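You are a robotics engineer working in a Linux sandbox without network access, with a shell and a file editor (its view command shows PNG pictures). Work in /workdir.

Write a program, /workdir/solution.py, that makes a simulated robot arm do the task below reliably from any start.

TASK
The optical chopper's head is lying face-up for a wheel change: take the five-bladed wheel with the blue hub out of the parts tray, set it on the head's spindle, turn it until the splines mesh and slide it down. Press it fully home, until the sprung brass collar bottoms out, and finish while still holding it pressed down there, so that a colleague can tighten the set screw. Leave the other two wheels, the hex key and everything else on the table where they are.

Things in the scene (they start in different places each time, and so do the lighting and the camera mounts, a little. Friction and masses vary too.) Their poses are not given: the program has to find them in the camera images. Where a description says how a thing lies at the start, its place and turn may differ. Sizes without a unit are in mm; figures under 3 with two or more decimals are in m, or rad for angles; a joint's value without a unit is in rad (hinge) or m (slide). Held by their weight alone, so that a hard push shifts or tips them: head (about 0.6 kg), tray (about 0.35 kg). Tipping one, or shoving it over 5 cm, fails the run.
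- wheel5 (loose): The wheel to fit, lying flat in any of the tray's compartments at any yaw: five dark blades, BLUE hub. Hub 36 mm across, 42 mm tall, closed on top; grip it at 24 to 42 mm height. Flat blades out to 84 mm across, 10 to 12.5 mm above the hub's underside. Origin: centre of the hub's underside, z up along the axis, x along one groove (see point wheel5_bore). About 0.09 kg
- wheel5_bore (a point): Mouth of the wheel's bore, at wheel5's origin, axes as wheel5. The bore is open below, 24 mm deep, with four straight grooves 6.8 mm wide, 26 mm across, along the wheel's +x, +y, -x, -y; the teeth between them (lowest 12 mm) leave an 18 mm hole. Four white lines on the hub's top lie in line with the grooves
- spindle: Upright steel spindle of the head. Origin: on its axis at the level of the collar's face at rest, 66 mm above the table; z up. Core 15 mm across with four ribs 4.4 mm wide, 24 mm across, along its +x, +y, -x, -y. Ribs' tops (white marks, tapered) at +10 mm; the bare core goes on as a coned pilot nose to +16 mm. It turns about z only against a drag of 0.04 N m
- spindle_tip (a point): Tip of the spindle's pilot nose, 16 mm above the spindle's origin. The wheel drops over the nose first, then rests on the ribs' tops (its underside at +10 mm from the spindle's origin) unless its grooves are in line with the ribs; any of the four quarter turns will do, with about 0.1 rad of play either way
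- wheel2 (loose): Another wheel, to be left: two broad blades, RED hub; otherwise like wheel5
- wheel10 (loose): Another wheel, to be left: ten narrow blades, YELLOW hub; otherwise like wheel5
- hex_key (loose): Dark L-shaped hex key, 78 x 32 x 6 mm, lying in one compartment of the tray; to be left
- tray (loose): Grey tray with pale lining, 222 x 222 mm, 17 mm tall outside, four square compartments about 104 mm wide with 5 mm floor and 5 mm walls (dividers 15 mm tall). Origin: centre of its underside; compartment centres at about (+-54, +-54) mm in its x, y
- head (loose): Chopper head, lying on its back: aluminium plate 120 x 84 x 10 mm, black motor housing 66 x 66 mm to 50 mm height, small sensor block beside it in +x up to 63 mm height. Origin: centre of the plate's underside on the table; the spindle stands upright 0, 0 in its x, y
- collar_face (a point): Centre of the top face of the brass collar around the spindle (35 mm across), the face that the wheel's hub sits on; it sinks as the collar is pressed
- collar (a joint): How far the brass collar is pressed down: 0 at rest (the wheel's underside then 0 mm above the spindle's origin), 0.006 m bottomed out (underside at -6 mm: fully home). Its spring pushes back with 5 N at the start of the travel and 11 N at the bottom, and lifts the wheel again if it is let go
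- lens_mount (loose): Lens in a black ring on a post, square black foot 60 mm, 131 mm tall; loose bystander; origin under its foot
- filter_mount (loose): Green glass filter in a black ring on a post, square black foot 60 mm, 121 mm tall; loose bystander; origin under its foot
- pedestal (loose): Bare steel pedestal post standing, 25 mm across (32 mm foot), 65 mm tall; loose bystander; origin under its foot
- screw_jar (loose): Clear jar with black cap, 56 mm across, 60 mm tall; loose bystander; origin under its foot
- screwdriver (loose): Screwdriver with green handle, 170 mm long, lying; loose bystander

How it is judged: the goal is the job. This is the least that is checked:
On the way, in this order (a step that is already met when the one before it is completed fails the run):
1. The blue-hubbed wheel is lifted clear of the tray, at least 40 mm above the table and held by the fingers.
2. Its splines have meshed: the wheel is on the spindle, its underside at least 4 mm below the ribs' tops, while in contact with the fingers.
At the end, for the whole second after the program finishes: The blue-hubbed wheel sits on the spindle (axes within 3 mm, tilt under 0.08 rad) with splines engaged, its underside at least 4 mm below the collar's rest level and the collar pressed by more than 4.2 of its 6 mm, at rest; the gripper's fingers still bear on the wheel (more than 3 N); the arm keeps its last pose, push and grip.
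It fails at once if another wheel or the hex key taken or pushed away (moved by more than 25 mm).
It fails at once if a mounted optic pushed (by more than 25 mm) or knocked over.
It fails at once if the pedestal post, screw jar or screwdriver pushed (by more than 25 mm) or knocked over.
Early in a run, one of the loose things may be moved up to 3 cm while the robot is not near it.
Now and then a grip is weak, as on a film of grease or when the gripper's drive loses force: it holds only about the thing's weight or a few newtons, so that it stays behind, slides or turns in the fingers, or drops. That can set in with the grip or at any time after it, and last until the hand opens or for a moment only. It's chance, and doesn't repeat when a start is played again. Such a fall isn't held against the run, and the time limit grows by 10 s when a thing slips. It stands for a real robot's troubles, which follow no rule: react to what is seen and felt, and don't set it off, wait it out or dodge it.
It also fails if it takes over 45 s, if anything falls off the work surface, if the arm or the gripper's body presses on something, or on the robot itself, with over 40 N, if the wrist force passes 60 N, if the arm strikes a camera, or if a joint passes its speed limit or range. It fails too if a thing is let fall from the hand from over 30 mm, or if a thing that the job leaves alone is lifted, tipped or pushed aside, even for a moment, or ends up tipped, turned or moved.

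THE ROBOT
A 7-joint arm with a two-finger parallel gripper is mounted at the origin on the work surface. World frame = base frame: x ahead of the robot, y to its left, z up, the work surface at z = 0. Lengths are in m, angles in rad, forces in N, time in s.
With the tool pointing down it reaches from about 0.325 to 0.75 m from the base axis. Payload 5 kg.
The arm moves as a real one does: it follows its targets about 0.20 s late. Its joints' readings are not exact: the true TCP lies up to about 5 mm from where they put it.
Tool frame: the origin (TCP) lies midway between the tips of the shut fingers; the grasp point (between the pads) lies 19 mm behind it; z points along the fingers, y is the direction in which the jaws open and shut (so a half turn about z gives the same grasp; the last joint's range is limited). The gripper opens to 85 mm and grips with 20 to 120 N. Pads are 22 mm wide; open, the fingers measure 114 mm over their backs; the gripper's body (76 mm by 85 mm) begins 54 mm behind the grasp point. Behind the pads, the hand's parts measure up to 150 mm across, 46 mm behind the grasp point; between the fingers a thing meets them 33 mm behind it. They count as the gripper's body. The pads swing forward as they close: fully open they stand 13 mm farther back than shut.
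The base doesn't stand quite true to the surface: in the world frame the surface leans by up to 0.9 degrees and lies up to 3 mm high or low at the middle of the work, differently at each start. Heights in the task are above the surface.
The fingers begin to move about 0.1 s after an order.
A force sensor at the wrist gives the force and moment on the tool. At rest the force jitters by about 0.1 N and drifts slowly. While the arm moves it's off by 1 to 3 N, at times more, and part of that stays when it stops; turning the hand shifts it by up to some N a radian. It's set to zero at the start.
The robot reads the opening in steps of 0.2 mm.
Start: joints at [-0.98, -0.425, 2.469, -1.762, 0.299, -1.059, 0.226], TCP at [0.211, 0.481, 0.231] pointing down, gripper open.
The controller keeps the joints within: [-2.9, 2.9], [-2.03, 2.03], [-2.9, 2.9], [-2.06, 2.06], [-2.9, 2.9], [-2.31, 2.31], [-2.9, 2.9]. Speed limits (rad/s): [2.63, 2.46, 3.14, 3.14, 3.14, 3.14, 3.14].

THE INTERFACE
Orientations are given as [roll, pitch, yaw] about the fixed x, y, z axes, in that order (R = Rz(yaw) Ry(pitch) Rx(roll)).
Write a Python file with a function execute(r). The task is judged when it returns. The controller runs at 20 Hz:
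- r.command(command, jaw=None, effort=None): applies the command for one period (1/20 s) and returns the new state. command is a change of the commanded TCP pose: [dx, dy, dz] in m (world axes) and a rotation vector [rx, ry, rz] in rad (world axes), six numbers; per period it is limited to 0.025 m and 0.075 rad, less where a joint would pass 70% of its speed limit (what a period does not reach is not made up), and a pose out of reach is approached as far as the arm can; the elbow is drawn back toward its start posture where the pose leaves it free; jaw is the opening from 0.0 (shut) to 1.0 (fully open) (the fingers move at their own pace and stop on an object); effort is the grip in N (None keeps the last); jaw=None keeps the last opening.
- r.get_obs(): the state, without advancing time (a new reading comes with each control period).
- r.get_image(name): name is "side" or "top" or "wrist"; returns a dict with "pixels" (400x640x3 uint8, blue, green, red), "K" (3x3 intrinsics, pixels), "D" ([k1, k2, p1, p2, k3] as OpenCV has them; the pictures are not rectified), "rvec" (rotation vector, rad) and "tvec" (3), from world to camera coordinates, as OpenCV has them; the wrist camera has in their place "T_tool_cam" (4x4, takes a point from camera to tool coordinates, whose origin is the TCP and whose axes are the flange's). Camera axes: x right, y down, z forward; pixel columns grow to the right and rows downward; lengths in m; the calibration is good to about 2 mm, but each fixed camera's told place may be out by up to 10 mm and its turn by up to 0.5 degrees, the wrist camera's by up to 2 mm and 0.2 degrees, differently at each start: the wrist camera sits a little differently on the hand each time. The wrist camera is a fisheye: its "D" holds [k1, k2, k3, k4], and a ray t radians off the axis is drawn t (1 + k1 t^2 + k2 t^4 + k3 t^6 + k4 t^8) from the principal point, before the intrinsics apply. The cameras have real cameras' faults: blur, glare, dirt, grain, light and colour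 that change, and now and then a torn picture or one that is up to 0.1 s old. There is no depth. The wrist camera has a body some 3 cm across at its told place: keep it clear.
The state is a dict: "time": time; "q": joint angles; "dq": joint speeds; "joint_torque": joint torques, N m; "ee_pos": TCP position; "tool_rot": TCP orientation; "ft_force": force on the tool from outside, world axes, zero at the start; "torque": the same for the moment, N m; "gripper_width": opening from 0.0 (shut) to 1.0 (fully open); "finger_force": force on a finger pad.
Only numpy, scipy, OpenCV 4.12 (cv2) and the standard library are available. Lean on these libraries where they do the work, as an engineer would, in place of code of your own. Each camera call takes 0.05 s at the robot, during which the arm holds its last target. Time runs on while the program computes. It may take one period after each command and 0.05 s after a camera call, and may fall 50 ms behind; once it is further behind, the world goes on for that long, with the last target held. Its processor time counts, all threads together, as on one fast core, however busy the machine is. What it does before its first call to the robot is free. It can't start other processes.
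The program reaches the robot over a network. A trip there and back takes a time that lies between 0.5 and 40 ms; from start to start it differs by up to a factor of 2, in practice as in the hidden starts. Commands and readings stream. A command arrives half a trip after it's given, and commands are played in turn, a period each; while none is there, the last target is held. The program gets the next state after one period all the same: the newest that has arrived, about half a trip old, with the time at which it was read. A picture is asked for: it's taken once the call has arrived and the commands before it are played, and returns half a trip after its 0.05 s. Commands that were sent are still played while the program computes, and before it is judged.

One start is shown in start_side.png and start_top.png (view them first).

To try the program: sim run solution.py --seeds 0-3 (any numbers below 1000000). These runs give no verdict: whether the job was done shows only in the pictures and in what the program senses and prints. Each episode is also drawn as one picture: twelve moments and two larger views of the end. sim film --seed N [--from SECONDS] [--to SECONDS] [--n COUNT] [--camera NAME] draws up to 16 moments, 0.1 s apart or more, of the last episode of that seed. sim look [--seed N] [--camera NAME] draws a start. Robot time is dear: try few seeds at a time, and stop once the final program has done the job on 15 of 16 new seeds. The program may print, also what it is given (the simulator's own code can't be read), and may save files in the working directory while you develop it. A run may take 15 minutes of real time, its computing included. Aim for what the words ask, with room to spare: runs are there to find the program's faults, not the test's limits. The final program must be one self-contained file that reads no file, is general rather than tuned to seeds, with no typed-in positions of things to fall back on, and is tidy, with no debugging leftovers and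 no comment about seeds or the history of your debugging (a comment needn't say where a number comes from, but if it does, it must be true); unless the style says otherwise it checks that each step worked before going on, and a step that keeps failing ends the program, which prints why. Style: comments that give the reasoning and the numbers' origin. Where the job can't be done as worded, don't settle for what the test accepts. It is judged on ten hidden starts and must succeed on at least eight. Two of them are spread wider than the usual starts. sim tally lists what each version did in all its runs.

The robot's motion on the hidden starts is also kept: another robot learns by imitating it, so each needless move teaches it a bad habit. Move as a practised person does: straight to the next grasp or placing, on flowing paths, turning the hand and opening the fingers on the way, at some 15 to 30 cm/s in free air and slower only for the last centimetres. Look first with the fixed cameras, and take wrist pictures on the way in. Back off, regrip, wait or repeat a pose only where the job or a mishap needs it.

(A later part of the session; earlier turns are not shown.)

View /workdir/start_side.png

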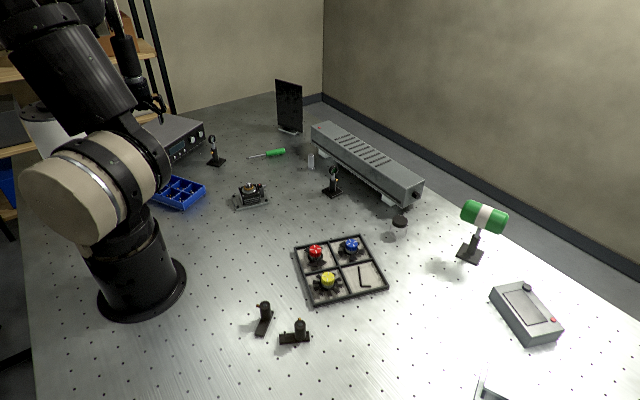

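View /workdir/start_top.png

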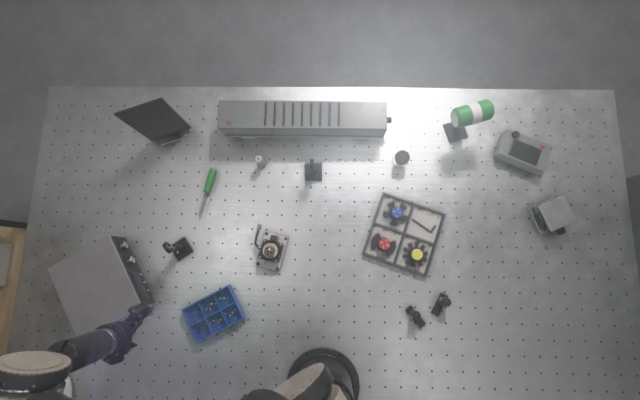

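```bash
cd /workdir; python3 - <<'E'
s=open('part_vision.py').read()
s='''"""Fit the blue-hubbed chopper wheel on the head's spindle and hold it pressed home.

The fixed cameras find the wheel, the tray and the head to some 15 mm. Wrist pictures taken
on the way in refine that to about half a millimetre and show how the grooves and the ribs
lie, so the hand turns them into line while it carries the wheel. The same camera measures
the wheel in the hand and the spindle, so its mounting error largely cancels. The last two
centimetres are done by feel.
"""
'''+s
s=s.replace("0.0055, 0.0168, 0.0023","0.0055, 0.0166, 0.0023").replace("LINE_OUTER - 0.001","LINE_OUTER + 0.001")
s=s.replace("BLADE_RADIUS, BLADE_TOP = 0.042, 0.0125\n","")
s=s.replace("SCREW_DROP = 0.015                         # their heads lie this far below the collar's face","SCREW_DROP = 0.0132                        # from the collar's face, found by touch, down to them")
s=s.replace("COLLAR_INNER = 0.013\nREADOUT = 0.03\n","COLLAR_INNER = 0.013                       # radius of the collar's hole\n\n# The wrist camera's rolling shutter, first row to last (s): the value at which the screws\n# look squarest in pictures taken on the move.\nREADOUT = 0.035\n")
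s=s.replace("side_score, allowed=True)","side_score, allowed=lambda x, y: True)").replace("(allowed(x, y) if callable(allowed) else True)","allowed(x, y)")
s=s.replace("top_score + cv2.dilate(side_score, slack))","top_score + 0.9 * cv2.dilate(side_score, slack) + 0.1 * side_score)")
s=s.replace("    if axes[2, 2] < np.cos(0.2):\n","    # A level hub reads as tilted by up to 0.05 rad, so only a larger tilt is believed.\n    if axes[2, 2] < np.cos(0.07):\n")
a=s.index("def measure_spindle");b=s.index("def measure_ribs")
s=s[:a]+'''def find_collar(view, guess, search):
    """The brass ring's centre, taken to lie at the guess's height, or None."""
    patch = Patch(view, guess, search + 0.025, COARSE_STEP)
    brass, pixel = peak(cv2.filter2D(patch.tints()[1], -1, NEAR_COLLAR))
    dbg('ring', brass, patch.point(pixel))
    return patch.point(pixel) if brass > 0.025 else None


def measure_screws(view, guess, yaws, needed):
    """The spindle's origin and the head's yaw from the housing's screws, or None.

    The guess must be good to 3 mm and one of the yaws right. The screws stay in sight after
    the carried wheel has hidden the spindle itself.
    """
    patch = Patch(view, guess - SCREW_DROP * UP, 0.05, FINE_STEP)
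    dots = correlate(patch.grey, SCREW)
    slack = round(0.004 / FINE_STEP)
    model = SCREW_PITCH / 2 * np.array([1 + 1j, -1 + 1j, -1 - 1j, 1 - 1j])
    places = np.exp(1j * np.asarray(yaws))[:, None] * model / FINE_STEP
    cols, rows = (np.rint(part).astype(int) + patch.mid for part in (places.real, places.imag))
    nearby = cv2.dilate(dots, np.ones((2 * slack - 3,) * 2, np.uint8))
    best = (nearby[rows, cols] ** 3).sum(1).argmax()  # cubed, so that hidden screws have little say
    found, seen = [], []
    vals = [] #DBG
    for screw, col, row in zip(model, cols[best], rows[best]):
        match, pixel = peak(dots[row - slack:row + slack + 1, col - slack:col + slack + 1])
        u, v = pixel + [col - slack, row - slack]
        vals.append(round(match, 2)) #DBG
        if match > 0.75 and patch.grey[v, u] > 0:  # black is beyond the picture's edge
            blob = cv2.moments(np.maximum(dots[v - 4:v + 5, u - 4:u + 5] - 0.7 * match, 0))
            found.append(screw)
            seen.append(patch.point([u - 4 + blob["m10"] / blob["m00"], v - 4 + blob["m01"] / blob["m00"]]))
    if len(found) < needed:
        dbg('screws', vals)
        return None
    point, yaw, misfit = level_fit(view, np.array(found), np.array(seen))
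    dbg('screws', vals, misfit, (point + SCREW_DROP * UP) * 1e3, yaw, view.tool_rot.inv().apply(guess - view.tool_pos))
    return (point + SCREW_DROP * UP, yaw) if misfit < 0.0006 else None


'''+s[b:]
open('part_vision.py','w').write(s)

s=open('part_motion.py').read()
a=s.index("    def look(");b=s.index("def arch")
s=s[:a]+'''    def picture(self, camera):
        image = self.robot.get_image(camera)
        self.read(self.robot.get_obs())
        return image

    def look(self):
        """A wrist picture, as a view of the world and as a view of the hand (see HAND)."""
        time, pos, rot = self.time, self.pos, self.rot
        image = self.picture("wrist")
        lapse, move, turn = max(self.time - time, PERIOD), self.pos - pos, self.rot * rot.inv()
        share = 1 - PERIOD / lapse  # it was taken one period before the state that follows it
        return (View(image, pos + share * move, turn ** share * rot, move / lapse, turn.as_rotvec() / lapse),
                View(image, np.zeros(3), HAND, np.zeros(3), np.zeros(3)))


'''+s[b:]
s=s.replace('''def heading(''','''# What the hand holds is measured as though the tool stood still at the origin, turned so.
HAND = pointing_down(0.0)


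def heading(''')
s=s.replace("def timetable(points, end_speed)","def timetable(points)").replace("np.sqrt(end_speed ** 2 + 0.3 * left)","np.sqrt(2 * BRAKING * left)")
s=s.replace("CRUISE_SPEED, ACCELERATION, TURN_SPEED = 0.27, 0.7, 1.0  # m/s, m/s^2, rad/s","CRUISE_SPEED, TURN_SPEED = 0.27, 1.0  # m/s, rad/s\nACCELERATION, BRAKING = 0.7, 0.15     # m/s^2; braking gently leaves time for pictures")
s=s[:s.index("def travel")]+'''def travel(arm, points, goal, wants_picture, use_picture, check, jaw=None):
    """Follow a path, turning on the way, while wrist pictures refine the pose goal() at its end."""
    times = timetable(points)
    start_rot, planned_rot = arm.aim_rot, goal()[1]
    turn = planned_rot * start_rot.inv()
    # The turn is done after 80 % of the time; eased, it peaks at 1.5 times its mean speed.
    times *= max(1.0, 1.5 * turn.magnitude() / TURN_SPEED / (0.8 * times[-1]))
    shift, shift_rate = np.zeros(6), np.zeros(6)  # how far the path has been bent toward goal()
    clock, pace, last_picture = 0.0, 1.0, arm.time
    while clock < times[-1]:
        pos, rot = goal()
        error = np.append(pos - points[-1], (rot * planned_rot.inv()).as_rotvec()) - shift
        wanted = np.append(limited(0.3 * error[:3], 0.005), limited(0.3 * error[3:], 0.06))
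        shift_rate += 0.6 * (wanted - shift_rate)
        shift += shift_rate
        # After a late surprise, ease off until the correction fits before the last centimetres.
        needed = max(np.linalg.norm(error[:2]) / 0.05, np.linalg.norm(error[3:]) / 1.5)
        pace += 0.3 * ((1.0 if needed < max(times[-1] - clock - 0.5, 0.12) else 0.2) - pace)
        # A picture holds the target for about 0.07 s. Half of that is made up before it
        # and half after it, so that the hand keeps its speed.
        picture = arm.time - last_picture > 0.12 and wants_picture(times[-1] - clock)
        clock += pace * (PERIOD + 0.035 * picture)
        arm.step([np.interp(clock, times, column) for column in points.T] + shift[:3],
                 Rotation.from_rotvec(shift[3:]) * turn ** ease(clock / (0.8 * times[-1])) * start_rot, jaw, free=True)
        check()
        if picture:
            use_picture(*arm.look())
            clock, last_picture = clock + pace * 0.035, arm.time
'''
s=s.replace("def step(self, pos=None, rot=None, jaw=None, effort=None, free=False)","def step(self, pos=None, rot=None, jaw=None, free=False)").replace("jaw=jaw, effort=effort)","jaw=jaw, effort=self.effort)").replace("        self.trim = np.zeros(6)\n","        self.trim = np.zeros(6)\n        self.effort = None  # grip force, sent with each step\n")
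open('part_motion.py','w').write(s)
E
cat > part_task.py <<'E'


# ======================================================================================
# The job
# ======================================================================================

GRIP_DEPTH = 0.023  # TCP below the hub's top: the pads cover the grip band, 6 mm clear of the blades
APPROACH_JAW = 0.75                   # 64 mm: 14 mm of room on either side of the hub
LIGHT_GRIP, FIRM_GRIP = 25.0, 70.0    # N
WHEEL_WEIGHT = 0.9                    # N
EMPTY_HEIGHT = TALLEST_BYSTANDER + 0.02                           # of the TCP when crossing the table
CARRY_HEIGHT = TALLEST_BYSTANDER + 0.015 + HUB_HEIGHT - GRIP_DEPTH
HOVER = NOSE_TIP + 0.006              # the wheel's underside above the collar when feel takes over
SEARCH = 0.05                         # a thing may be moved by 30 mm after a survey good to 15 mm
STOP_FORCE, HOLD_FORCE = 14.5, 20.0   # N; the spring alone gives 11 N at most
ATTEMPTS = 5


class Mishap(Exception):
    """A step did not work."""


class WheelLost(Mishap):
    """The wheel is not, or no longer, properly held: it has to be gripped anew."""


class SpindleMissed(Mishap):
    """The wheel is held, but the spindle has to be approached anew."""


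class GiveUp(Exception):
    """There is no way to go on."""


def tilt_to(axis):
    """The smallest rotation that takes the vertical to an axis."""
    return Rotation.align_vectors([axis], [UP])[0]


def apart(a, b):
    return np.linalg.norm(a[:2] - b[:2])


class Job:
    def __init__(self, robot):
        self.arm = Arm(robot)
        self.hub, self.hub_axis = None, UP      # centre of the hub's top and its axis, where it lies
        self.hub_sightings = []
        self.spindle, self.head_yaw = None, None
        self.spindle_sightings, self.rib_sightings = [], []
        self.grip_sightings = []                # (top, axis, groove) of the hub, in the HAND frame
        self.yaw = None                         # the hand's yaw at the end of the present move
        self.force_zero = self.arm.force
        self.last_held = None                   # time and place at which the wheel was last felt

    def run(self):
        self.survey()
        mishap = None
        for _ in range(ATTEMPTS):
            try:
                if isinstance(mishap, SpindleMissed):
                    self.back_off()
                else:
                    if mishap:
                        self.find_wheel_again()
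                    self.reach()
                    self.grip()
                if not self.on_spindle():
                    self.carry()
                self.mesh()
                self.press()
                return
            except Mishap as error:
                mishap = error
                print(f"{self.arm.time:.1f} s: {error}")
                dbg('MISHAP', str(error))
        raise GiveUp(f"{ATTEMPTS} attempts failed, the last because {mishap}")

    # ---- Finding things ----

    def survey(self):
        """Find wheel and head with the fixed cameras, and choose the hand's yaw for the grasp."""
        for _ in range(4):
            top, side = View(self.arm.picture("top")), View(self.arm.picture("side"))
            self.hub = survey_hub(top, side)
            if self.hub is not None:
                tray, tray_yaw = survey_tray(top, self.hub)
                self.spindle = survey_spindle(top, side, tray, tray_yaw)
                if self.spindle is not None:
                    break
        else:
            raise GiveUp("the fixed cameras don't show the " + ("blue hub" if self.hub is None else "head"))
        # With the jaws within 0.35 rad of a diagonal of the tray, the wide part of the hand
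        # stays about over the tray, clear of whatever stands beside it.
        yaw = self.facing_spindle(self.arm.yaw, self.hub, self.hub)
        off_diagonal = wrap(yaw - tray_yaw - np.pi / 4, QUARTER)
        self.yaw = yaw - off_diagonal + np.clip(off_diagonal, -0.35, 0.35)

    def facing_spindle(self, yaw, start, place):
        """The nearest yaw at which the camera, on the tool's +x side, leads from start to spindle.

        It's kept within 1 rad of facing outward at `place`, which leaves the last joint
        room for lining up the splines.
        """
        way, outward = heading(self.spindle - start), heading(place)
        yaw = way + np.clip(wrap(yaw - way), -0.8, 0.8)
        return outward + np.clip(wrap(yaw - outward), -1.0, 1.0)

    def spindle_in_view(self):
        x, y, _ = self.arm.rot.inv().apply(self.spindle - self.arm.pos)
        return -0.04 < x < 0.1 and abs(y) < 0.15

    def watch_hub(self, view):
        seen = measure_hub(view, self.hub, SEARCH)
        dbg('HUB', view.tool_pos, view.velocity, seen)
        if seen is None:
            return
        top, axis, _ = seen
        if np.linalg.norm(view.velocity[:2]) > 0.08:  # blur spoils the size and tilt, not the bearing
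            top, axis = view.along_ray(top, self.hub[2]), self.hub_axis
        self.hub_sightings.append((top, axis))
        # The median of three outvotes a stale or torn picture, yet follows a thing that was moved.
        self.hub, axis = np.median(self.hub_sightings[-3:], axis=0)
        self.hub_axis = axis / np.linalg.norm(axis)

    def watch_spindle(self, view, carrying):
        if carrying and self.spindle_sightings and apart(view.tool_pos, self.spindle) < 0.03:
            # The wheel hides the collar now. Two screws will do to correct the place, though
            # not the height, if they agree with what is known.
            seen = measure_screws(view, self.spindle, [self.head_yaw], 2)
            if seen is None or abs(wrap(seen[1] - self.head_yaw)) > 0.03 or abs(seen[0][2] - self.spindle[2]) > 0.003:
                return
            self.spindle_sightings.append(view.along_ray(seen[0], self.spindle[2]))
        else:
            collar = find_collar(view, self.spindle, SEARCH)
            if collar is None:
                return
            seen = measure_screws(view, collar, np.radians(np.arange(0, 90, 2)), 3)
            if seen is None:
                if not self.spindle_sightings:
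                    self.spindle = collar
                return
            origin, self.head_yaw = seen
            self.spindle_sightings.append(origin)
            ribs = measure_ribs(view, origin)
            if ribs is not None:
                self.rib_sightings.append(ribs)
        self.spindle = np.median(self.spindle_sightings[-3:], axis=0)

    def watch_grip(self, hand_view):
        """Measure the wheel in the hand. Returns whether it has moved there."""
        top = self.grip_pose()[0]
        seen = measure_hub(hand_view, top, 0.005)
        dbg('HAND', seen and (seen[0] * 1e3, seen[1], wrap(heading(seen[2]), QUARTER)))
        if seen is None:
            return False
        # The hub's bearing is far steadier than its distance; the camera looks in at 33 degrees,
        # so a slide along the fingers shows in it too.
        moved = np.linalg.norm(hand_view.along_ray(seen[0], top[2]) - top) > 0.0008
        self.grip_sightings = ([] if moved else self.grip_sightings) + [seen]
        return moved

    def grip_pose(self):
        """The held hub's top, axis and groove yaw in the HAND frame; as planned until it's seen."""
        if not self.grip_sightings:
            return GRIP_DEPTH * UP, UP, 0.0
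        top, axis, _ = np.median(self.grip_sightings, axis=0)
        grooves = [heading(groove) for _, _, groove in self.grip_sightings[:-4:-1]]
        return top, axis / np.linalg.norm(axis), median_angle(grooves, QUARTER)

    def bore(self):
        """Where the mouth of the held wheel's bore is, from the spindle's origin."""
        top, axis, _ = self.grip_pose()
        return self.arm.pos + (self.arm.rot * HAND.inv()).apply(top - HUB_HEIGHT * axis) - self.spindle

    def on_spindle(self):
        bore = self.bore()
        return np.linalg.norm(bore[:2]) < 0.004 and bore[2] < NOSE_TIP

    def find_wheel_again(self):
        """Open the hand and look for the wheel: under it, then from afar, then from higher up."""
        arm = self.arm
        place = self.hub if self.last_held is None else self.last_held[1]
        self.last_held = None
        for _ in range(8):  # the fingers open and the wheel comes to rest
            arm.step(jaw=APPROACH_JAW)
        for raised in (False, True):
            if raised:
                above = np.append(place[:2], CARRY_HEIGHT + 0.04), pointing_down(self.yaw)
                self.move(above, above[0][2], lambda: None)
            # It may lie on the table or in the tray, on the head, or on the spindle.
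            for height in sorted((0.045, 0.08, 0.115), key=lambda z: abs(arm.pos[2] - z)):
                seen = measure_hub(arm.look()[0], np.append(place[:2], height), 0.1)
                if seen is not None:
                    self.hub, self.hub_axis, _ = seen
                    if self.hub_axis[2] < np.cos(0.7):
                        raise GiveUp("the wheel has fallen on its side")
                    self.hub_sightings = [seen[:2]]
                    return
            far = survey_hub(View(arm.picture("top")), View(arm.picture("side")))
            place = place if far is None else far
        raise GiveUp("the top of the blue hub is nowhere to be seen")

    # ---- Moving in free air ----

    def load(self):
        return self.arm.force - self.force_zero

    def check_held(self):
        arm = self.arm
        if arm.opening > 0.028 and arm.squeeze > 0.1:
            self.last_held = arm.time, arm.pos
        elif arm.opening <= 0.028 or arm.time - self.last_held[0] > 0.4:
            raise WheelLost("the wheel slipped out of the fingers")

    def move(self, pose, height, check):
        travel(self.arm, arch(self.arm.aim_pos, pose[0], height, 0.03, 0), lambda: pose, lambda _: False, None, check)

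    def grasp_pose(self):
        return self.hub - GRIP_DEPTH * self.hub_axis, tilt_to(self.hub_axis) * pointing_down(self.yaw)

    def hover_pose(self):
        """The hand's pose that holds the wheel level over the spindle, grooves in line with ribs."""
        top, axis, groove = self.grip_pose()
        if self.rib_sightings:
            self.yaw += wrap(median_angle(self.rib_sightings[:-6:-1], QUARTER) - groove - self.yaw, QUARTER)
        turn = Rotation.from_rotvec(self.yaw * UP) * tilt_to(axis).inv()
        return self.spindle + (HOVER + HUB_HEIGHT) * UP - turn.apply(top), turn * HAND

    def reach(self):
        """Bring the open fingers round the hub, with a glance at the spindle's ribs in passing."""
        arm = self.arm

        def near_hub():
            return apart(arm.pos, self.hub) < 0.12

        def wants_picture(_):
            return near_hub() or (self.spindle_in_view() and not self.rib_sightings)

        def use_picture(view, _):
            if near_hub():
                self.watch_hub(view)
            else:
                self.watch_spindle(view, carrying=False)

        def check():
            if not self.hub_sightings and arm.aim_pos[2] < self.hub[2] + 0.015:
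                raise WheelLost("the wrist camera doesn't see the hub where it was expected")
            if self.load()[2] > 12:  # well above the sensor's errors in motion
                self.move((arm.pos + 0.04 * UP, arm.aim_rot), arm.pos[2] + 0.04, lambda: None)
                self.yaw -= np.copysign(np.pi / 3, wrap(self.yaw - heading(self.hub)))
                raise WheelLost("the fingers met something on the way to the hub")

        end = self.grasp_pose()[0]
        span = apart(arm.aim_pos, end)
        height = EMPTY_HEIGHT if span > 0.05 else max(arm.aim_pos[2], end[2] + min(0.05, 3 * span))
        self.force_zero = arm.force
        travel(arm, arch(arm.aim_pos, end, height, 0.02, 0.04), self.grasp_pose, wants_picture, use_picture, check,
               APPROACH_JAW)
        # The fingers take 0.3 s to arrive, which is time enough for the last 4 mm.
        for _ in range(50):
            arm.step(*self.grasp_pose(), free=True)
            check()
            if np.linalg.norm(arm.pos - arm.aim_pos) < 0.004 and apart(arm.pos, arm.aim_pos) < 0.002:
                return
        raise WheelLost("the arm can't reach the hub")

    def grip(self):
        """Close on the hub.

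        The pads swing forward as they squeeze, which would ram the wheel into what it lies on.
        So the grip starts light and is made firm only once the wheel is on its way.
        """
        arm = self.arm
        arm.effort = LIGHT_GRIP
        self.force_zero = arm.force - WHEEL_WEIGHT * UP
        for _ in range(20):
            before = arm.opening
            arm.step(jaw=0.0)
            if arm.opening < 0.04 and before - arm.opening < 0.001:
                break
        self.last_held, self.grip_sightings = (arm.time, arm.pos), []
        if abs(arm.opening - 2 * HUB_RADIUS) > 0.005:
            raise WheelLost(f"the fingers closed to {1000 * arm.opening:.0f} mm, not on the hub")
        self.watch_grip(arm.look()[1])

    def carry(self):
        """Take the wheel over all bystanders to just above the spindle's nose, splines in line."""
        arm = self.arm
        start = arm.aim_pos
        self.spindle_sightings = []  # the head may have been moved since it was last seen
        self.yaw = self.facing_spindle(arm.yaw, start, self.spindle)

        def wants_picture(_):
            return self.spindle_in_view() or len(self.grip_sightings) < 3

        def use_picture(view, hand_view):
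            self.watch_grip(hand_view)
            if self.spindle_in_view():
                self.watch_spindle(view, carrying=True)

        def check():
            if arm.pos[2] > start[2] + 0.001:
                arm.effort = FIRM_GRIP
            self.check_held()

        travel(arm, arch(start, self.hover_pose()[0], CARRY_HEIGHT, 0.02, 0.01), self.hover_pose,
               wants_picture, use_picture, check)
        # The core has 1.5 mm of play in the teeth; the arm's lag may use up a third of it.
        for count in range(40):
            arm.step(*self.hover_pose(), free=True)
            self.check_held()
            if (apart(arm.pos, arm.aim_pos) < 0.0006 and abs(arm.pos[2] - arm.aim_pos[2]) < 0.003
                    and (arm.rot * arm.aim_rot.inv()).magnitude() < 0.03):
                break
            if count % 3 == 1:
                use_picture(*arm.look())
        else:
            raise SpindleMissed("the arm doesn't settle over the spindle")
        if not self.spindle_sightings:
            raise SpindleMissed("the wrist camera didn't see the spindle")
        self.force_zero = arm.force

    def back_off(self):
        """Lift the wheel and draw it back until it no longer hides the spindle."""
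        arm = self.arm
        place = self.spindle[:2] - 0.07 * np.array([np.cos(arm.yaw), np.sin(arm.yaw)])
        self.move((np.append(place, CARRY_HEIGHT), arm.aim_rot), CARRY_HEIGHT, self.check_held)
        self.rib_sightings = []  # the spindle may have been turned

    # ---- Working by feel ----

    def nudge(self, down, turn=0.0):
        """One period in contact: go down and turn by so much, and give way to sideways force."""
        arm = self.arm
        sideways = self.load()[:2]
        # Up to 1.5 N is sensor error, and up to 30 % of the push is friction.
        excess = sideways - limited(sideways, 1.5 + 0.3 * abs(self.load()[2]))
        twist = Rotation.from_rotvec(turn * UP)
        axis = self.spindle + self.bore()
        arm.step(axis + twist.apply(arm.aim_pos - axis) + np.append(limited(5e-5 * excess, 0.0002), -down),
                 twist * arm.aim_rot)
        dbg('FEEL', self.bore() * 1e3, (arm.pos - arm.aim_pos)[2] * 1e3, self.load(), arm.squeeze)
        self.check_held()

    def lead(self):
        """How far the target is below the hand."""
        return self.arm.pos[2] - self.arm.aim_pos[2]

    def mesh(self):
        """Lower the wheel over the nose and into the splines."""
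        self.arm.effort = FIRM_GRIP
        deadline = self.arm.time + 5
        while (height := self.bore()[2]) > RIB_TOP - 0.005:
            if height > NOSE_TIP + 0.002:  # still in free air: the best moment to zero the sensor
                self.force_zero = self.force_zero + 0.3 * self.load()
            if self.load()[2] > 7:
                self.nudge(-self.lead() - 0.0005)
                return self.turn_to_mesh()
            if self.arm.time > deadline:
                raise SpindleMissed("the wheel doesn't go down")
            # The arm is stiff (some 100 N/mm) and stops late, so it passes the ribs' tops slowly.
            from_ribs = abs(height - self.lead() - RIB_TOP)
            self.nudge(np.interp(from_ribs, [0.002, 0.005], [0.007, 0.018]) * PERIOD)

    def turn_to_mesh(self):
        """The wheel has been stopped above the splines: turn it, bearing lightly, until it drops."""
        arm = self.arm
        rate = -np.copysign(0.4, wrap(arm.yaw - heading(self.spindle)))  # toward the joint's middle
        turned_by, deadline = 0.0, arm.time + 9
        dbg('TWIST')
        while (height := self.bore()[2]) > RIB_TOP - 0.005:
            push = self.load()[2]
            on_nose = height > RIB_TOP + 0.003
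            if turned_by > (0.3 if on_nose else QUARTER + 0.2) or arm.time > deadline:
                raise SpindleMissed("the wheel sits on the spindle's nose" if on_nose else "the splines don't mesh")
            if push < 1.5:
                self.nudge(0.003 * PERIOD)
            else:
                # At 4 N, friction on the ribs (10 mm out) stays under the spindle's 0.04 N m of drag.
                self.nudge(np.clip(4 - push, -10, 10) * 4e-6, rate * PERIOD)
                turned_by += abs(rate) * PERIOD

    def check_not_sliding(self):
        if self.watch_grip(self.arm.look()[1]):
            raise WheelLost("the wheel slides in the fingers")

    def press(self):
        """Push the collar down to its stop, and settle on a force that keeps it there."""
        arm = self.arm
        collar = None  # height at which the spring was first felt
        last_picture, deadline = arm.time, arm.time + 6
        while self.load()[2] < STOP_FORCE:
            height = self.bore()[2]
            if self.load()[2] < 3:
                collar = None
            elif collar is None:
                collar = min(height, 0.002)
            depth = (collar or 0.0) - height
            if depth > COLLAR_TRAVEL + 0.003 or arm.time > deadline:
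                raise WheelLost("the collar's stop isn't felt, so the wheel must be sliding in the fingers")
            # Creep the last millimetre, so as to meet the stop without a blow.
            self.nudge(np.interp(COLLAR_TRAVEL - depth - self.lead(), [0.001, 0.005], [0.0018, 0.018]) * PERIOD)
            if depth > 0.002 and arm.time - last_picture > 0.5 and self.load()[2] < 8:
                self.check_not_sliding()  # the spring should push back harder by now
                last_picture = arm.time

        # Against the stop, the force follows the target by some 100 N/mm with a lag of 1 s.
        # A PI law that cancels this lag settles in about half a second.
        error, steady = 0.0, 0
        for _ in range(60):
            previous, error = error, HOLD_FORCE - self.load()[2]
            self.nudge(1.5e-5 * (error - previous + error * PERIOD))
            steady = steady + 1 if abs(error) < 3 else 0
            if steady == 8:
                break
        self.check_not_sliding()
        if self.load()[2] < STOP_FORCE:
            raise WheelLost("the grip doesn't hold the push")
        if self.bore()[2] > -COLLAR_TRAVEL + 0.0035:
            raise SpindleMissed("the wheel is jammed short of home")


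def execute(r):
    job = Job(r)
    try:
        job.run()
        print(f"The wheel is home, held down with {job.load()[2]:.0f} N.")
    except GiveUp as reason:
        print(f"Stopped: {reason}.")
E
cat >> harness.py <<'E'
    w=_W(r)
    for i in range(20):
        o=w.command([0]*6)
        if i in(0,9,19): print('after',o['ft_force'].round(1),round(o['ee_pos'][2]*1e3,2),round(o['finger_force']),end='; ')
E
./go.sh 2 1; python3 log.py 1 | grep -v -e ecc -e axis; python3 log.py 1 s 4.2 5.6
```

```text
seed 2: ran (16.73 s, 0.1 s of it while the program computed)
  peaks (forces smoothed over 0.04 s; joint_speed as a share of its limit): {'wrist_N': 32.35, 'joint_speed': 0.25}
  printed:
    The wheel is home, held down with 24 N.
    after [-5.6 -2.  23.2] 81.45 74; after [-5.6 -2.1 23. ] 81.44 74; after [-5.6 -2.  23.1] 81.45 74; 
seed 2 drawn, picture: /workdir/pics/film_7_2.png
seed 1: stopped at 30.47 s: the program stopped with an error, or used up its computing time (30.47 s, 0.09 s of it while the program computed)
  peaks (forces smoothed over 0.04 s; joint_speed as a share of its limit): {'wrist_N': 10.43, 'joint_speed': 0.26}
  printed:
    Traceback (most recent call last):
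      File "/workdir/dev.py", line 933, in execute
        _exec(_W(r))
        ~~~~~^^^^^^^
      File "/workdir/dev.py", line 912, in execute
        job.run()
        ~~~~~~~^^
      File "/workdir/dev.py", line 554, in run
        self.carry()
        ~~~~~~~~~~^^
      File "/workdir/dev.py", line 792, in carry
        travel(arm, arch(start, self.hover_pose()[0], CARRY_HEIGHT, 0.02, 0.01), self.hover_pose,
        ~~~~~~^^^^^^^^^^^^^^^^^^^^^^^^^^^^^^^^^^^^^^^^^^^^^^^^^^^^^^^^^^^^^^^^^^^^^^^^^^^^^^^^^^^
      File "/workdir/dev.py", line 484, in travel
        use_picture(*arm.look())
                     ~~~~~~~~^^
      File "/workdir/dev.py", line 411, in look
        image = self.picture("wrist")
      File "/workdir/dev.py", line 404, in picture
        image = self.robot.get_image(camera)
      File "/workdir/dev.py", line 929, in get_image
        a=s.o; im=s.r.get_image(n); _w(2,(n,a,im,s.get_obs())); return im
                                    ~~^^^^^^^^^^^^^^^^^^^^^^^^
      File "/workdir/dev.py", line 919, in _w
        def _w(k,x): pickle.dump((k,x),_F[0]); _F[0].flush()
                     ~~~~~~~~~~~^^^^^^^^^^^^^
    OSError: [Errno 27] File too large
    11.0 s: the arm doesn't settle over the spindle
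    16.8 s: the arm doesn't settle over the spindle
    22.5 s: the arm doesn't settle over the spindle
    28.3 s: the arm doesn't settle over the spindle
seed 1 drawn, picture: /workdir/pics/film_8_1.png
0.13 survey_hub 0.4368 [ 0.555 -0.129  0.047]
0.13 survey_tray 0.6023 [ 0.615 -0.177  0.016] 0.1047
0.13 survey_spindle 1.0596 [0.393 0.222 0.066]
1.90 ring 0.1275 [0.394 0.214 0.066]
1.90 screws [0.77, 0.6, 0.76, 0.96] 0.0002 [395.1849 213.165   66.0811] 1.4625 [-0.0369 -0.0198  0.1033]
1.90 ribs 0.9 87
2.98 HUB [ 0.5335 -0.0303  0.1512] [ 0.0578 -0.2396 -0.0038] (array([ 0.5609, -0.1384,  0.0458]), array([0., 0., 1.]), array([0.9497, 0.3131, 0.    ]))
3.26 HUB [ 0.5484 -0.0904  0.1445] [ 0.0595 -0.1838 -0.0708] (array([ 0.5614, -0.1398,  0.0451]), array([0., 0., 1.]), array([0.9498, 0.3128, 0.    ]))
3.53 HUB [ 0.5564 -0.1304  0.112 ] [ 0.0288 -0.0627 -0.1436] (array([ 0.5612, -0.138 ,  0.0456]), array([0., 0., 1.]), array([0.9501, 0.3121, 0.    ]))
3.81 HUB [ 0.5607 -0.1377  0.0746] [ 0.0211  0.0165 -0.1166] (array([ 0.5616, -0.1381,  0.047 ]), array([0., 0., 1.]), array([0.9502, 0.3118, 0.    ]))
4.08 HUB [ 0.5635 -0.1354  0.0475] [ 0.0007 -0.005  -0.0797] (array([ 0.562 , -0.1382,  0.0479]), array([0., 0., 1.]), array([0.9505, 0.3108, 0.    ]))
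4.37 HUB [ 0.5621 -0.1376  0.0296] [-0.0016 -0.0032 -0.0397] (array([ 0.5625, -0.1379,  0.0483]), array([0., 0., 1.]), array([0.9502, 0.3115, 0.    ]))
4.89 HAND (array([-3.4252,  2.3761, 18.3068]), array([ 0.0824, -0.0595,  0.9948]), -0.47259140706123426)
5.17 HAND (array([-3.5328,  2.4117, 18.1215]), array([ 0.0793, -0.0533,  0.9954]), -0.47010259256605513)
5.45 HAND (array([-0.9233,  1.942 , 21.8335]), array([0., 0., 1.]), -0.4576487662258464)
6.88 HAND (array([-0.5535,  1.8565, 22.2013]), array([0., 0., 1.]), -0.4538517344000661)
6.88 ring 0.1305 [0.4172 0.2042 0.0661]
6.88 screws [0.79, 0.89, 0.96, 0.94] 0.0001 [417.7555 202.9781  66.5342] 1.4674 [ 0.0704 -0.0225  0.1063]
6.88 ribs 0.6368 88
7.16 HAND (array([-1.0801,  1.9421, 21.4113]), array([0., 0., 1.]), -0.45357665438018735)
7.16 ring 0.1317 [0.4198 0.201  0.0665]
7.16 screws [0.96, 0.92, 0.35, 0.96] 0.0001 [419.143  201.2514  66.9027] 1.4617 [ 0.0238 -0.0086  0.1004]
7.16 ribs 1.158 88
7.43 HAND (array([-0.0784,  1.7593, 22.9477]), array([0., 0., 1.]), -0.4530939892119481)
7.43 screws [0.98, 0.31, 0.51, 0.98] 0.0 [419.4343 201.0518  66.9964] 1.4612 [ 0.0061 -0.0063  0.0831]
7.72 HAND (array([-0.8703,  1.9036, 21.7527]), array([0., 0., 1.]), -0.45356066278206475)
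7.72 screws [0.97, 0.31, 0.53, 0.63]
8.00 HAND (array([-0.8713,  1.9067, 21.7534]), array([0., 0., 1.]), -0.45367965807061816)
8.00 screws [0.97, 0.21, 0.4, 0.94] 0.0 [419.716  201.0339  66.8956] 1.4627 [-0.0022 -0.0057  0.0479]
8.18 HAND (array([-1.0369,  1.9409, 21.5091]), array([0., 0., 1.]), -0.4536822915015264)
8.18 screws [0.97, 0.54, 0.38, 0.94] 0.0 [419.7454 201.0364  66.823 ] 1.4637 [-0.0019 -0.006   0.044 ]
8.40 HAND (array([-1.1517,  1.9613, 21.3375]), array([0., 0., 1.]), -0.4537870514089679)
8.40 screws [0.97, 0.62, 0.43, 0.91] 0.0 [419.7081 201.1375  67.1634] 1.4623 [-0.0018 -0.0062  0.0431]
8.63 HAND (array([-1.1127,  1.9543, 21.3954]), array([0., 0., 1.]), -0.45373871513472364)
8.63 screws [0.97, 0.62, 0.43, 0.91] 0.0 [419.7469 201.1472  66.9772] 1.464 [-0.0017 -0.0063  0.0429]
8.86 HAND (array([-1.138 ,  1.9558, 21.3578]), array([0., 0., 1.]), -0.45375519076545245)
8.86 screws [0.97, 0.6, 0.43, 0.91] 0.0 [419.7967 201.1895  67.187 ] 1.4646 [-0.0014 -0.0061  0.0427]
9.08 HAND (array([-1.1902,  1.9671, 21.2807]), array([0., 0., 1.]), -0.4536332418104987)
9.08 screws [0.97, 0.6, 0.38, 0.92] 0.0 [419.7344 201.1952  67.2709] 1.4627 [-0.0014 -0.0061  0.0427]
9.31 HAND (array([-1.2431,  1.9765, 21.198 ]), array([0., 0., 1.]), -0.4536826134492853)
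9.31 screws [0.97, 0.58, 0.38, 0.92] 0.0 [419.7643 201.1972  67.0686] 1.4634 [-0.0013 -0.0061  0.0429]
9.54 HAND (array([-1.1822,  1.9663, 21.2937]), array([0., 0., 1.]), -0.4535237312644982)
9.54 screws [0.97, 0.55, 0.45, 0.91] 0.0 [419.7244 201.1789  67.1513] 1.4626 [-0.0013 -0.0061  0.0433]
9.77 HAND (array([-1.2441,  1.9768, 21.2015]), array([0., 0., 1.]), -0.4535984574553025)
9.77 screws [0.97, 0.5, 0.45, 0.91] 0.0 [419.7841 201.1931  67.2363] 1.4651 [-0.0012 -0.0061  0.0434]
9.99 HAND (array([-1.186 ,  1.9675, 21.2868]), array([0., 0., 1.]), -0.45378818340000215)
9.99 screws [0.97, 0.5, 0.42, 0.91] 0.0 [419.7757 201.1386  67.1605] 1.4644 [-0.0012 -0.0061  0.0434]
10.22 HAND (array([-1.1796,  1.9626, 21.2978]), array([0., 0., 1.]), -0.4536457408777961)
10.22 screws [0.97, 0.51, 0.41, 0.9] 0.0 [419.7587 201.1096  67.0841] 1.4641 [-0.0012 -0.0061  0.0434]
10.45 HAND (array([-1.2047,  1.9683, 21.2628]), array([0., 0., 1.]), -0.4535295389194405)
10.45 screws [0.97, 0.51, 0.42, 0.9] 0.0 [419.7674 201.1009  67.0429] 1.4644 [-0.0012 -0.0061  0.0434]
10.68 HAND (array([-1.1885,  1.9642, 21.2853]), array([0., 0., 1.]), -0.453563352008004)
10.68 screws [0.97, 0.51, 0.42, 0.91] 0.0 [419.7645 201.1127  67.118 ] 1.4644 [-0.0012 -0.0061  0.0434]
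10.90 HAND (array([-1.1989,  1.9677, 21.267 ]), array([0., 0., 1.]), -0.453719347258144)
10.90 screws [0.97, 0.51, 0.44, 0.9] 0.0 [419.7521 201.1025  67.0871] 1.4642 [-0.0012 -0.0061  0.0434]
11.00 MISHAP the arm doesn't settle over the spindle
12.63 HAND (array([-0.677 ,  1.8698, 22.0412]), array([0., 0., 1.]), -0.4534344897054565)
12.63 ring 0.1547 [0.4198 0.2019 0.0667]
12.63 screws [0.95, 0.94, 0.97, 0.97] 0.0001 [419.3321 201.6198  66.7011] 1.4555 [ 0.068  -0.0013  0.0995]
12.63 ribs 1.6283 87
12.92 HAND (array([-0.8576,  1.9065, 21.7632]), array([0., 0., 1.]), -0.4534667662741205)
12.92 ring 0.1503 [0.4183 0.2036 0.0667]
12.92 screws [0.95, 0.91, 0.42, 0.96] 0.0 [418.627  202.7405  66.9248] 1.4596 [ 0.0429 -0.0059  0.0986]
12.92 ribs 1.0687 87
13.19 HAND (array([-0.8663,  1.9034, 21.7551]), array([0., 0., 1.]), -0.45341486975617706)
13.19 screws [0.97, 0.27, 0.34, 0.97] 0.0 [419.2834 201.0567  67.1643] 1.4595 [ 0.007  -0.0037  0.0857]
13.47 HAND (array([-1.1895,  1.9699, 21.2778]), array([0., 0., 1.]), -0.4536204025212638)
13.47 screws [0.97, 0.37, 0.34, 0.97] 0.0 [419.4142 201.121   67.0979] 1.4599 [ 0.0013 -0.0027  0.0613]
13.75 HAND (array([-1.2063,  1.9677, 21.2582]), array([0., 0., 1.]), -0.4535071937063211)
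13.75 screws [0.98, 0.22, 0.42, 0.94] 0.0 [419.6492 201.4126  67.9458] 1.46 [-0.0021 -0.0056  0.0479]
13.93 HAND (array([-1.2016,  1.9668, 21.2625]), array([0., 0., 1.]), -0.45363847258229706)
13.93 screws [0.96, 0.64, 0.4, 0.9] 0.0 [419.7235 201.1316  66.8591] 1.4648 [-0.0028 -0.0065  0.0448]
14.16 HAND (array([-1.2316,  1.9738, 21.2223]), array([0., 0., 1.]), -0.45360696573406134)
14.16 screws [0.97, 0.65, 0.41, 0.91] 0.0 [419.6801 201.1635  67.018 ] 1.4633 [-0.0027 -0.0065  0.0439]
14.38 HAND (array([-1.283 ,  1.9853, 21.1411]), array([0., 0., 1.]), -0.4536883326566947)
14.38 screws [0.98, 0.63, 0.43, 0.92] 0.0 [419.7491 201.1818  67.1805] 1.4645 [-0.0021 -0.0063  0.0434]
14.62 HAND (array([-1.2161,  1.9724, 21.2396]), array([0., 0., 1.]), -0.45365719375880964)
14.62 screws [0.97, 0.62, 0.47, 0.9] 0.0 [419.7858 201.2211  67.3251] 1.4651 [-0.0018 -0.0061  0.0431]
14.85 HAND (array([-1.2416,  1.9743, 21.2043]), array([0., 0., 1.]), -0.45371980538446066)
14.85 screws [0.97, 0.63, 0.47, 0.89] 0.0 [419.7664 201.2237  66.9291] 1.4655 [-0.0017 -0.0061  0.0431]
15.07 HAND (array([-1.246 ,  1.9773, 21.196 ]), array([0., 0., 1.]), -0.4536937578680764)
15.07 screws [0.97, 0.64, 0.43, 0.91] 0.0 [419.6702 201.2444  67.3811] 1.4628 [-0.0016 -0.0061  0.0431]
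15.30 HAND (array([-1.2613,  1.98  , 21.1723]), array([0., 0., 1.]), -0.45380335503004976)
15.30 screws [0.97, 0.66, 0.47, 0.91] 0.0 [419.6686 201.3054  67.5402] 1.4625 [-0.0016 -0.0061  0.0433]
15.53 HAND (array([-1.2177,  1.9699, 21.2405]), array([0., 0., 1.]), -0.45368121707193976)
15.53 screws [0.97, 0.62, 0.4, 0.91] 0.0 [419.6652 201.3554  67.8777] 1.4616 [-0.0014 -0.0061  0.0435]
15.76 HAND (array([-1.2097,  1.9691, 21.2554]), array([0., 0., 1.]), -0.45356619321709357)
15.76 screws [0.97, 0.62, 0.41, 0.91] 0.0 [419.7207 201.2476  67.638 ] 1.4629 [-0.0014 -0.0061  0.0435]
15.98 HAND (array([-1.2381,  1.9761, 21.2071]), array([0., 0., 1.]), -0.45366758590103684)
15.98 screws [0.97, 0.61, 0.41, 0.91] 0.0 [419.7084 201.236   67.6165] 1.4625 [-0.0014 -0.0061  0.0435]
16.21 HAND (array([-1.3107,  1.9897, 21.0983]), array([0., 0., 1.]), -0.4536930675195274)
16.21 screws [0.97, 0.61, 0.37, 0.91] 0.0 [419.7261 201.2192  67.5898] 1.4626 [-0.0014 -0.0061  0.0435]
16.44 HAND (array([-1.3009,  1.9862, 21.1157]), array([0., 0., 1.]), -0.4536399135671203)
16.44 screws [0.97, 0.61, 0.38, 0.89] 0.0 [419.7272 201.3432  67.7034] 1.4638 [-0.0013 -0.0061  0.0435]
16.67 HAND (array([-1.3212,  1.9907, 21.084 ]), array([0., 0., 1.]), -0.4535822428206051)
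16.67 screws [0.97, 0.61, 0.43, 0.89] 0.0 [419.7867 201.354   67.8268] 1.4646 [-0.0013 -0.0061  0.0435]
16.77 MISHAP the arm doesn't settle over the spindle
18.39 HAND (array([-0.9296,  1.9103, 21.6648]), array([0., 0., 1.]), -0.4534202003108849)
18.39 ring 0.1522 [0.4198 0.2009 0.0668]
18.39 screws [0.94, 0.94, 0.96, 0.97] 0.0001 [419.2693 201.2309  66.8198] 1.4582 [ 0.068  -0.0009  0.0991]
18.39 ribs 1.6038 87
18.67 HAND (array([-0.8754,  1.9081, 21.7372]), array([0., 0., 1.]), -0.45367825320517907)
18.67 ring 0.1527 [0.4193 0.2022 0.0668]
18.67 screws [0.95, 0.92, 0.41, 0.96] 0.0001 [419.1281 201.2291  66.8413] 1.4598 [ 0.0436 -0.0049  0.0984]
18.67 ribs 1.0509 87
18.95 HAND (array([-0.8706,  1.905 , 21.751 ]), array([0., 0., 1.]), -0.4533990018214695)
18.95 screws [0.98, 0.31, 0.3, 0.97] 0.0 [419.0097 201.5281  66.5505] 1.4617 [ 0.0059 -0.0035  0.085 ]
19.23 HAND (array([-0.9315,  1.9165, 21.6659]), array([0., 0., 1.]), -0.45356519033817677)
19.23 screws [0.98, 0.32, 0.32, 0.95] 0.0 [419.4045 201.1597  67.1258] 1.4585 [ 0.0016 -0.0031  0.0613]
19.50 HAND (array([-1.1744,  1.9615, 21.3051]), array([0., 0., 1.]), -0.45345347801694547)
19.50 screws [0.97, 0.23, 0.42, 0.91] 0.0 [419.6668 201.2999  68.3116] 1.4598 [-0.0016 -0.0057  0.0482]
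19.68 HAND (array([-1.1997,  1.9683, 21.2659]), array([0., 0., 1.]), -0.45358768981637065)
19.68 screws [0.97, 0.63, 0.41, 0.92] 0.0 [419.7392 201.0762  66.7547] 1.465 [-0.0027 -0.0064  0.0448]
19.92 HAND (array([-1.2065,  1.9662, 21.2589]), array([0., 0., 1.]), -0.4535332940503849)
19.92 screws [0.97, 0.64, 0.45, 0.9] 0.0 [419.7042 201.1216  66.8457] 1.4642 [-0.0027 -0.0065  0.044 ]
20.14 HAND (array([-1.2408,  1.9769, 21.2044]), array([0., 0., 1.]), -0.4536523003202615)
20.14 screws [0.98, 0.65, 0.44, 0.91] 0.0 [419.7984 201.2206  67.2296] 1.4657 [-0.0021 -0.0063  0.0434]
20.37 HAND (array([-1.311 ,  1.9877, 21.1009]), array([0., 0., 1.]), -0.4535832922500844)
20.37 screws [0.97, 0.63, 0.47, 0.9] 0.0 [419.7197 201.1521  67.008 ] 1.4627 [-0.0017 -0.0061  0.0431]
20.60 HAND (array([-1.2867,  1.9849, 21.1371]), array([0., 0., 1.]), -0.453601458086345)
20.60 screws [0.97, 0.63, 0.44, 0.9] 0.0 [419.6986 201.2379  67.1957] 1.4638 [-0.0016 -0.0061  0.0431]
20.83 HAND (array([-1.3073,  1.9896, 21.1054]), array([0., 0., 1.]), -0.45371009442757804)
20.83 screws [0.97, 0.65, 0.39, 0.91] 0.0 [419.6387 201.2924  67.5709] 1.4613 [-0.0015 -0.0061  0.0431]
21.06 HAND (array([-1.3043,  1.987 , 21.112 ]), array([0., 0., 1.]), -0.4535456970095191)
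21.06 screws [0.97, 0.64, 0.42, 0.91] 0.0 [419.7438 201.3456  67.5706] 1.4637 [-0.0016 -0.0062  0.0434]
21.28 HAND (array([-1.28  ,  1.9847, 21.1466]), array([0., 0., 1.]), -0.4536208978148699)
21.28 screws [0.96, 0.64, 0.42, 0.91] 0.0 [419.703  201.3456  67.7365] 1.4632 [-0.0016 -0.0061  0.0435]
21.52 HAND (array([-1.211 ,  1.9697, 21.2489]), array([0., 0., 1.]), -0.4536730938718394)
21.52 screws [0.97, 0.63, 0.45, 0.91] 0.0 [419.7369 201.2854  67.7611] 1.4636 [-0.0015 -0.006   0.0435]
21.74 HAND (array([-1.2431,  1.9738, 21.2042]), array([0., 0., 1.]), -0.4536150514858477)
21.74 screws [0.97, 0.63, 0.46, 0.9] 0.0 [419.6658 201.2842  67.7321] 1.4617 [-0.0015 -0.006   0.0435]
21.97 HAND (array([-1.3006,  1.9895, 21.1157]), array([0., 0., 1.]), -0.45358810887963474)
21.97 screws [0.98, 0.62, 0.39, 0.91] 0.0 [419.6654 201.3245  67.8076] 1.4617 [-0.0015 -0.006   0.0435]
22.19 HAND (array([-1.3232,  1.9908, 21.084 ]), array([0., 0., 1.]), -0.453627032353183)
22.19 screws [0.97, 0.61, 0.37, 0.91] 0.0 [419.6861 201.2433  67.6982] 1.4628 [-0.0015 -0.006   0.0435]
22.43 HAND (array([-1.234 ,  1.975 , 21.2157]), array([0., 0., 1.]), -0.45365055964404233)
22.43 screws [0.98, 0.61, 0.43, 0.91] 0.0 [419.6891 201.276   67.7129] 1.4617 [-0.0014 -0.0061  0.0435]
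22.52 MISHAP the arm doesn't settle over the spindle
24.15 HAND (array([-0.7346,  1.8754, 21.9578]), array([0., 0., 1.]), -0.45344970133723206)
24.15 ring 0.1519 [0.4197 0.2019 0.0668]
24.15 screws [0.93, 0.94, 0.97, 0.96] 0.0001 [419.2529 201.2475  66.783 ] 1.4583 [ 0.0689 -0.0005  0.0991]
24.15 ribs 1.5958 87
24.43 HAND (array([-0.7155,  1.8864, 21.9767]), array([0., 0., 1.]), -0.45387427282341375)
24.43 ring 0.1525 [0.4193 0.2022 0.0668]
24.43 screws [0.95, 0.92, 0.42, 0.96] 0.0 [419.0381 201.57    67.243 ] 1.4596 [ 0.0435 -0.0049  0.0984]
24.43 ribs 1.072 87
24.70 HAND (array([-0.9043,  1.9129, 21.6993]), array([0., 0., 1.]), -0.45343010616671586)
24.70 screws [0.98, 0.27, 0.33, 0.98] 0.0 [419.3732 200.8967  67.1562] 1.4612 [ 0.0063 -0.0035  0.0856]
24.98 HAND (array([-0.9195,  1.9142, 21.683 ]), array([0., 0., 1.]), -0.4534890850733464)
24.98 screws [0.98, 0.44, 0.31, 0.96] 0.0 [419.4764 201.2736  66.7121] 1.4601 [ 0.0012 -0.003   0.0609]
25.26 HAND (array([-0.9448,  1.9229, 21.6499]), array([0., 0., 1.]), -0.4535190392972166)
25.26 screws [0.98, 0.22, 0.41, 0.89] 0.0 [419.6144 201.349   68.5369] 1.4575 [-0.0014 -0.0054  0.0482]
25.43 HAND (array([-1.2418,  1.9756, 21.2027]), array([0., 0., 1.]), -0.4537053403462812)
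25.43 screws [0.97, 0.63, 0.39, 0.92] 0.0 [419.6889 201.1009  66.8462] 1.4641 [-0.003  -0.0065  0.045 ]
25.67 HAND (array([-1.3216,  1.9926, 21.0824]), array([0., 0., 1.]), -0.45376520071120896)
25.67 screws [0.97, 0.62, 0.41, 0.9] 0.0 [419.701  201.2057  67.0641] 1.4643 [-0.0024 -0.0065  0.044 ]
25.90 HAND (array([-1.3161,  1.9905, 21.092 ]), array([0., 0., 1.]), -0.45365614319426806)
25.90 screws [0.97, 0.62, 0.4, 0.9] 0.0 [419.6497 201.176   67.1518] 1.4624 [-0.0021 -0.0063  0.0435]
26.12 HAND (array([-1.2205,  1.9718, 21.2385]), array([0., 0., 1.]), -0.4536738443881212)
26.12 screws [0.98, 0.64, 0.41, 0.89] 0.0 [419.7261 201.1151  66.8898] 1.4639 [-0.0017 -0.006   0.0431]
26.35 HAND (array([-1.3174,  1.9909, 21.0903]), array([0., 0., 1.]), -0.4537372519259186)
26.35 screws [0.98, 0.64, 0.44, 0.9] 0.0 [419.7076 201.1623  67.2801] 1.4633 [-0.0016 -0.006   0.0431]
26.58 HAND (array([-1.243 ,  1.9771, 21.2006]), array([0., 0., 1.]), -0.4535800154874601)
26.58 screws [0.96, 0.64, 0.43, 0.91] 0.0 [419.6779 201.3243  67.5463] 1.4628 [-0.0015 -0.006   0.0431]
26.82 HAND (array([-1.2828,  1.9849, 21.1419]), array([0., 0., 1.]), -0.45369875137730564)
26.82 screws [0.97, 0.65, 0.39, 0.92] 0.0 [419.6261 201.4585  68.0182] 1.4606 [-0.0016 -0.0062  0.0433]
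27.04 HAND (array([-1.2335,  1.9742, 21.2165]), array([0., 0., 1.]), -0.453651958023521)
27.04 screws [0.97, 0.64, 0.42, 0.9] 0.0 [419.73   201.3707  67.8472] 1.4637 [-0.0017 -0.0063  0.0435]
27.27 HAND (array([-1.2381,  1.9757, 21.2072]), array([0., 0., 1.]), -0.45373378807532583)
27.27 screws [0.97, 0.62, 0.41, 0.91] 0.0 [419.7016 201.2952  67.8319] 1.4621 [-0.0015 -0.0061  0.0435]
27.50 HAND (array([-1.2422,  1.9767, 21.2034]), array([0., 0., 1.]), -0.4537975899209057)
27.50 screws [0.97, 0.61, 0.4, 0.91] 0.0 [419.6803 201.2582  67.7438] 1.4623 [-0.0015 -0.006   0.0435]
27.73 HAND (array([-1.1996,  1.9703, 21.2681]), array([0., 0., 1.]), -0.45372617804285365)
27.73 screws [0.97, 0.61, 0.45, 0.9] 0.0 [419.6535 201.3056  67.777 ] 1.462 [-0.0015 -0.006   0.0435]
27.95 HAND (array([-1.252 ,  1.9809, 21.1871]), array([0., 0., 1.]), -0.4536346470572352)
27.95 screws [0.97, 0.6, 0.41, 0.9] 0.0 [419.7103 201.2965  67.7916] 1.4628 [-0.0015 -0.0061  0.0435]
28.18 HAND (array([-1.227 ,  1.9741, 21.2272]), array([0., 0., 1.]), -0.4537544541892018)
28.18 screws [0.97, 0.61, 0.4, 0.9] 0.0 [419.705  201.2748  67.7788] 1.4632 [-0.0014 -0.006   0.0435]
28.27 MISHAP the arm doesn't settle over the spindle
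29.91 HAND (array([-0.7151,  1.873 , 21.988 ]), array([0., 0., 1.]), -0.4534221287544884)
29.91 ring 0.1475 [0.4198 0.202  0.067 ]
29.91 screws [0.94, 0.94, 0.97, 0.96] 0.0001 [419.2651 201.658   66.6509] 1.4564 [ 0.0684 -0.0007  0.099 ]
29.91 ribs 1.599 87
30.18 HAND (array([-0.8148,  1.9002, 21.8279]), array([0., 0., 1.]), -0.45377226930266645)
30.18 ring 0.1547 [0.4193 0.2017 0.0667]
30.18 screws [0.95, 0.93, 0.24, 0.96] 0.0001 [419.0843 201.291   66.8783] 1.4594 [ 0.0424 -0.0051  0.0986]
30.18 ribs 1.0924 87
4.23 [ 562.2 -137.    33.3] 0.774 err [0.7 1.  7.6] trim [-0.1  0.1  1.6  0.5 -0.5 -0.8] F [-1.2 -1.1 -0.8] Mz -0.009 w 63.8 ff 0 0.75
4.28 [ 562.1 -137.4   30.9] 0.774 err [0.6 0.6 6.8] trim [-0.1  0.1  1.5  0.5 -0.4 -0.6] F [-1.4 -0.3 -0.2] Mz 0.009 w 63.8 ff 0 0.75
4.42 [ 561.9 -137.8   26. ] 0.773 err [-0.1  0.3  1.2] trim [-0.1  0.1  1.4  0.5 -0.4 -0.5] F [-1.4 -0.8  0. ] Mz 0.001 w 63.8 ff 0 None
4.47 [ 561.8 -137.8   24.9] 0.773 err [-0.2  0.3 -0. ] trim [-0.   0.1  1.4  0.6 -0.3 -0.4] F [-1.5 -0.6 -0.4] Mz 0.003 w 63.8 ff 0 0.0
4.52 [ 561.6 -137.9   24.2] 0.772 err [-0.4  0.2 -0.7] trim [-0.   0.1  1.4  0.6 -0.3 -0.4] F [-1.2 -0.7 -0.1] Mz -0.001 w 63.8 ff 0 0.0
4.57 [ 561.6 -138.    23.9] 0.772 err [-0.5  0.1 -1. ] trim [-0.   0.1  1.4  0.6 -0.3 -0.4] F [-1.3 -0.7 -0.4] Mz 0.008 w 61.3 ff 0 0.0
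4.62 [ 561.6 -138.    23.9] 0.772 err [-0.4  0.1 -1. ] trim [-0.   0.1  1.4  0.6 -0.3 -0.4] F [-1.4 -0.8 -0.2] Mz -0.005 w 54.3 ff 0 0.0
4.67 [ 561.6 -138.    23.9] 0.772 err [-0.4  0.1 -1. ] trim [-0.   0.1  1.4  0.6 -0.3 -0.4] F [-1.5 -0.9 -0.2] Mz 0.006 w 46.9 ff 0 0.0
4.72 [ 561.6 -138.    23.9] 0.772 err [-0.4  0.1 -1. ] trim [-0.   0.1  1.4  0.6 -0.3 -0.4] F [ 0.7 -3.   1.4] Mz 0.003 w 39.4 ff 1 0.0
4.77 [ 561.8 -138.    24. ] 0.772 err [-0.3  0.1 -0.9] trim [-0.   0.1  1.4  0.6 -0.3 -0.4] F [-4.5 -0.9 13.7] Mz 0.012 w 34.9 ff 26 0.0
4.82 [ 561.9 -137.9   24. ] 0.772 err [-0.1  0.1 -0.9] trim [-0.   0.1  1.4  0.6 -0.3 -0.4] F [-2.9 -0.9  7.9] Mz -0.006 w 34.9 ff 25 0.0
4.94 [ 561.9 -137.9   24. ] 0.772 err [-0.1  0.1 -2.6] trim [-0.   0.1  1.4  0.6 -0.3 -0.4] F [-2.4 -0.6  6.7] Mz 0.004 w 34.9 ff 25 None
4.99 [ 562.  -137.9   24. ] 0.772 err [-0.1  0.2 -6. ] trim [-0.1  0.2  1.2  0.6 -0.3 -0.4] F [-2.7 -0.9  6.4] Mz -0.002 w 34.9 ff 25 None
5.04 [ 562.  -137.9   24.1] 0.772 err [ -0.    0.2 -11.1] trim [-0.1  0.2  1.1  0.6 -0.3 -0.3] F [-1.8 -0.5 -0.9] Mz 0.010 w 34.9 ff 25 None
5.09 [ 561.9 -137.7   24.6] 0.773 err [ -0.1   0.4 -23.3] trim [-0.1  0.2  1.   0.7 -0.3 -0.2] F [-1.6 -0.2 -1.1] Mz 0.003 w 34.9 ff 25 None
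5.22 [ 560.4 -138.8   32.2] 0.786 err [ -1.3  -1.4 -33.5] trim [-0.1  0.3  0.8  0.8 -0.3 -0.2] F [-1.7  0.2 -1.9] Mz 0.009 w 34.9 ff 25 None
5.27 [ 561.2 -138.9   37.8] 0.793 err [ -0.1  -2.6 -40.7] trim [-0.3  0.1  0.4  0.6  0.5 -0.3] F [-0.7 -0.5 -3.1] Mz 0.017 w 33.6 ff 71 None
5.32 [ 561.5 -138.8   44.8] 0.803 err [  1.   -4.4 -47. ] trim [-0.4  0.   0.   0.5  0.9 -0.5] F [-2.2 -0.8 -1.3] Mz 0.003 w 33.6 ff 71 None
5.37 [ 561.1 -138.5   53.6] 0.816 err [  2.9  -9.6 -60.4] trim [-0.4 -0.1 -0.   0.4  1.  -0.3] F [-1.9 -1.4 -2.4] Mz 0.008 w 33.6 ff 71 None
5.50 [ 560.2 -134.9   86.1] 0.864 err [  6.  -15.5 -48.3] trim [-0.5 -0.2 -0.   0.3  1.3 -0.2] F [-2.  -2.1 -0.5] Mz 0.011 w 33.6 ff 71 None
5.55 [ 561.4 -131.8   99. ] 0.881 err [ 10.5 -20.3 -45.9] trim [-0.5 -0.3 -0.5  0.2  1.5 -1. ] F [ 1.3 -1.1  0.6] Mz 0.002 w 33.6 ff 71 None
5.60 [ 561.1 -128.6  110.7] 0.901 err [ 14.2 -26.6 -42.7] trim [-0.1 -0.3 -0.6  0.4  0.8 -1.8] F [-0.1  0.8 -1.9] Mz 0.012 w 33.6 ff 71 None
```

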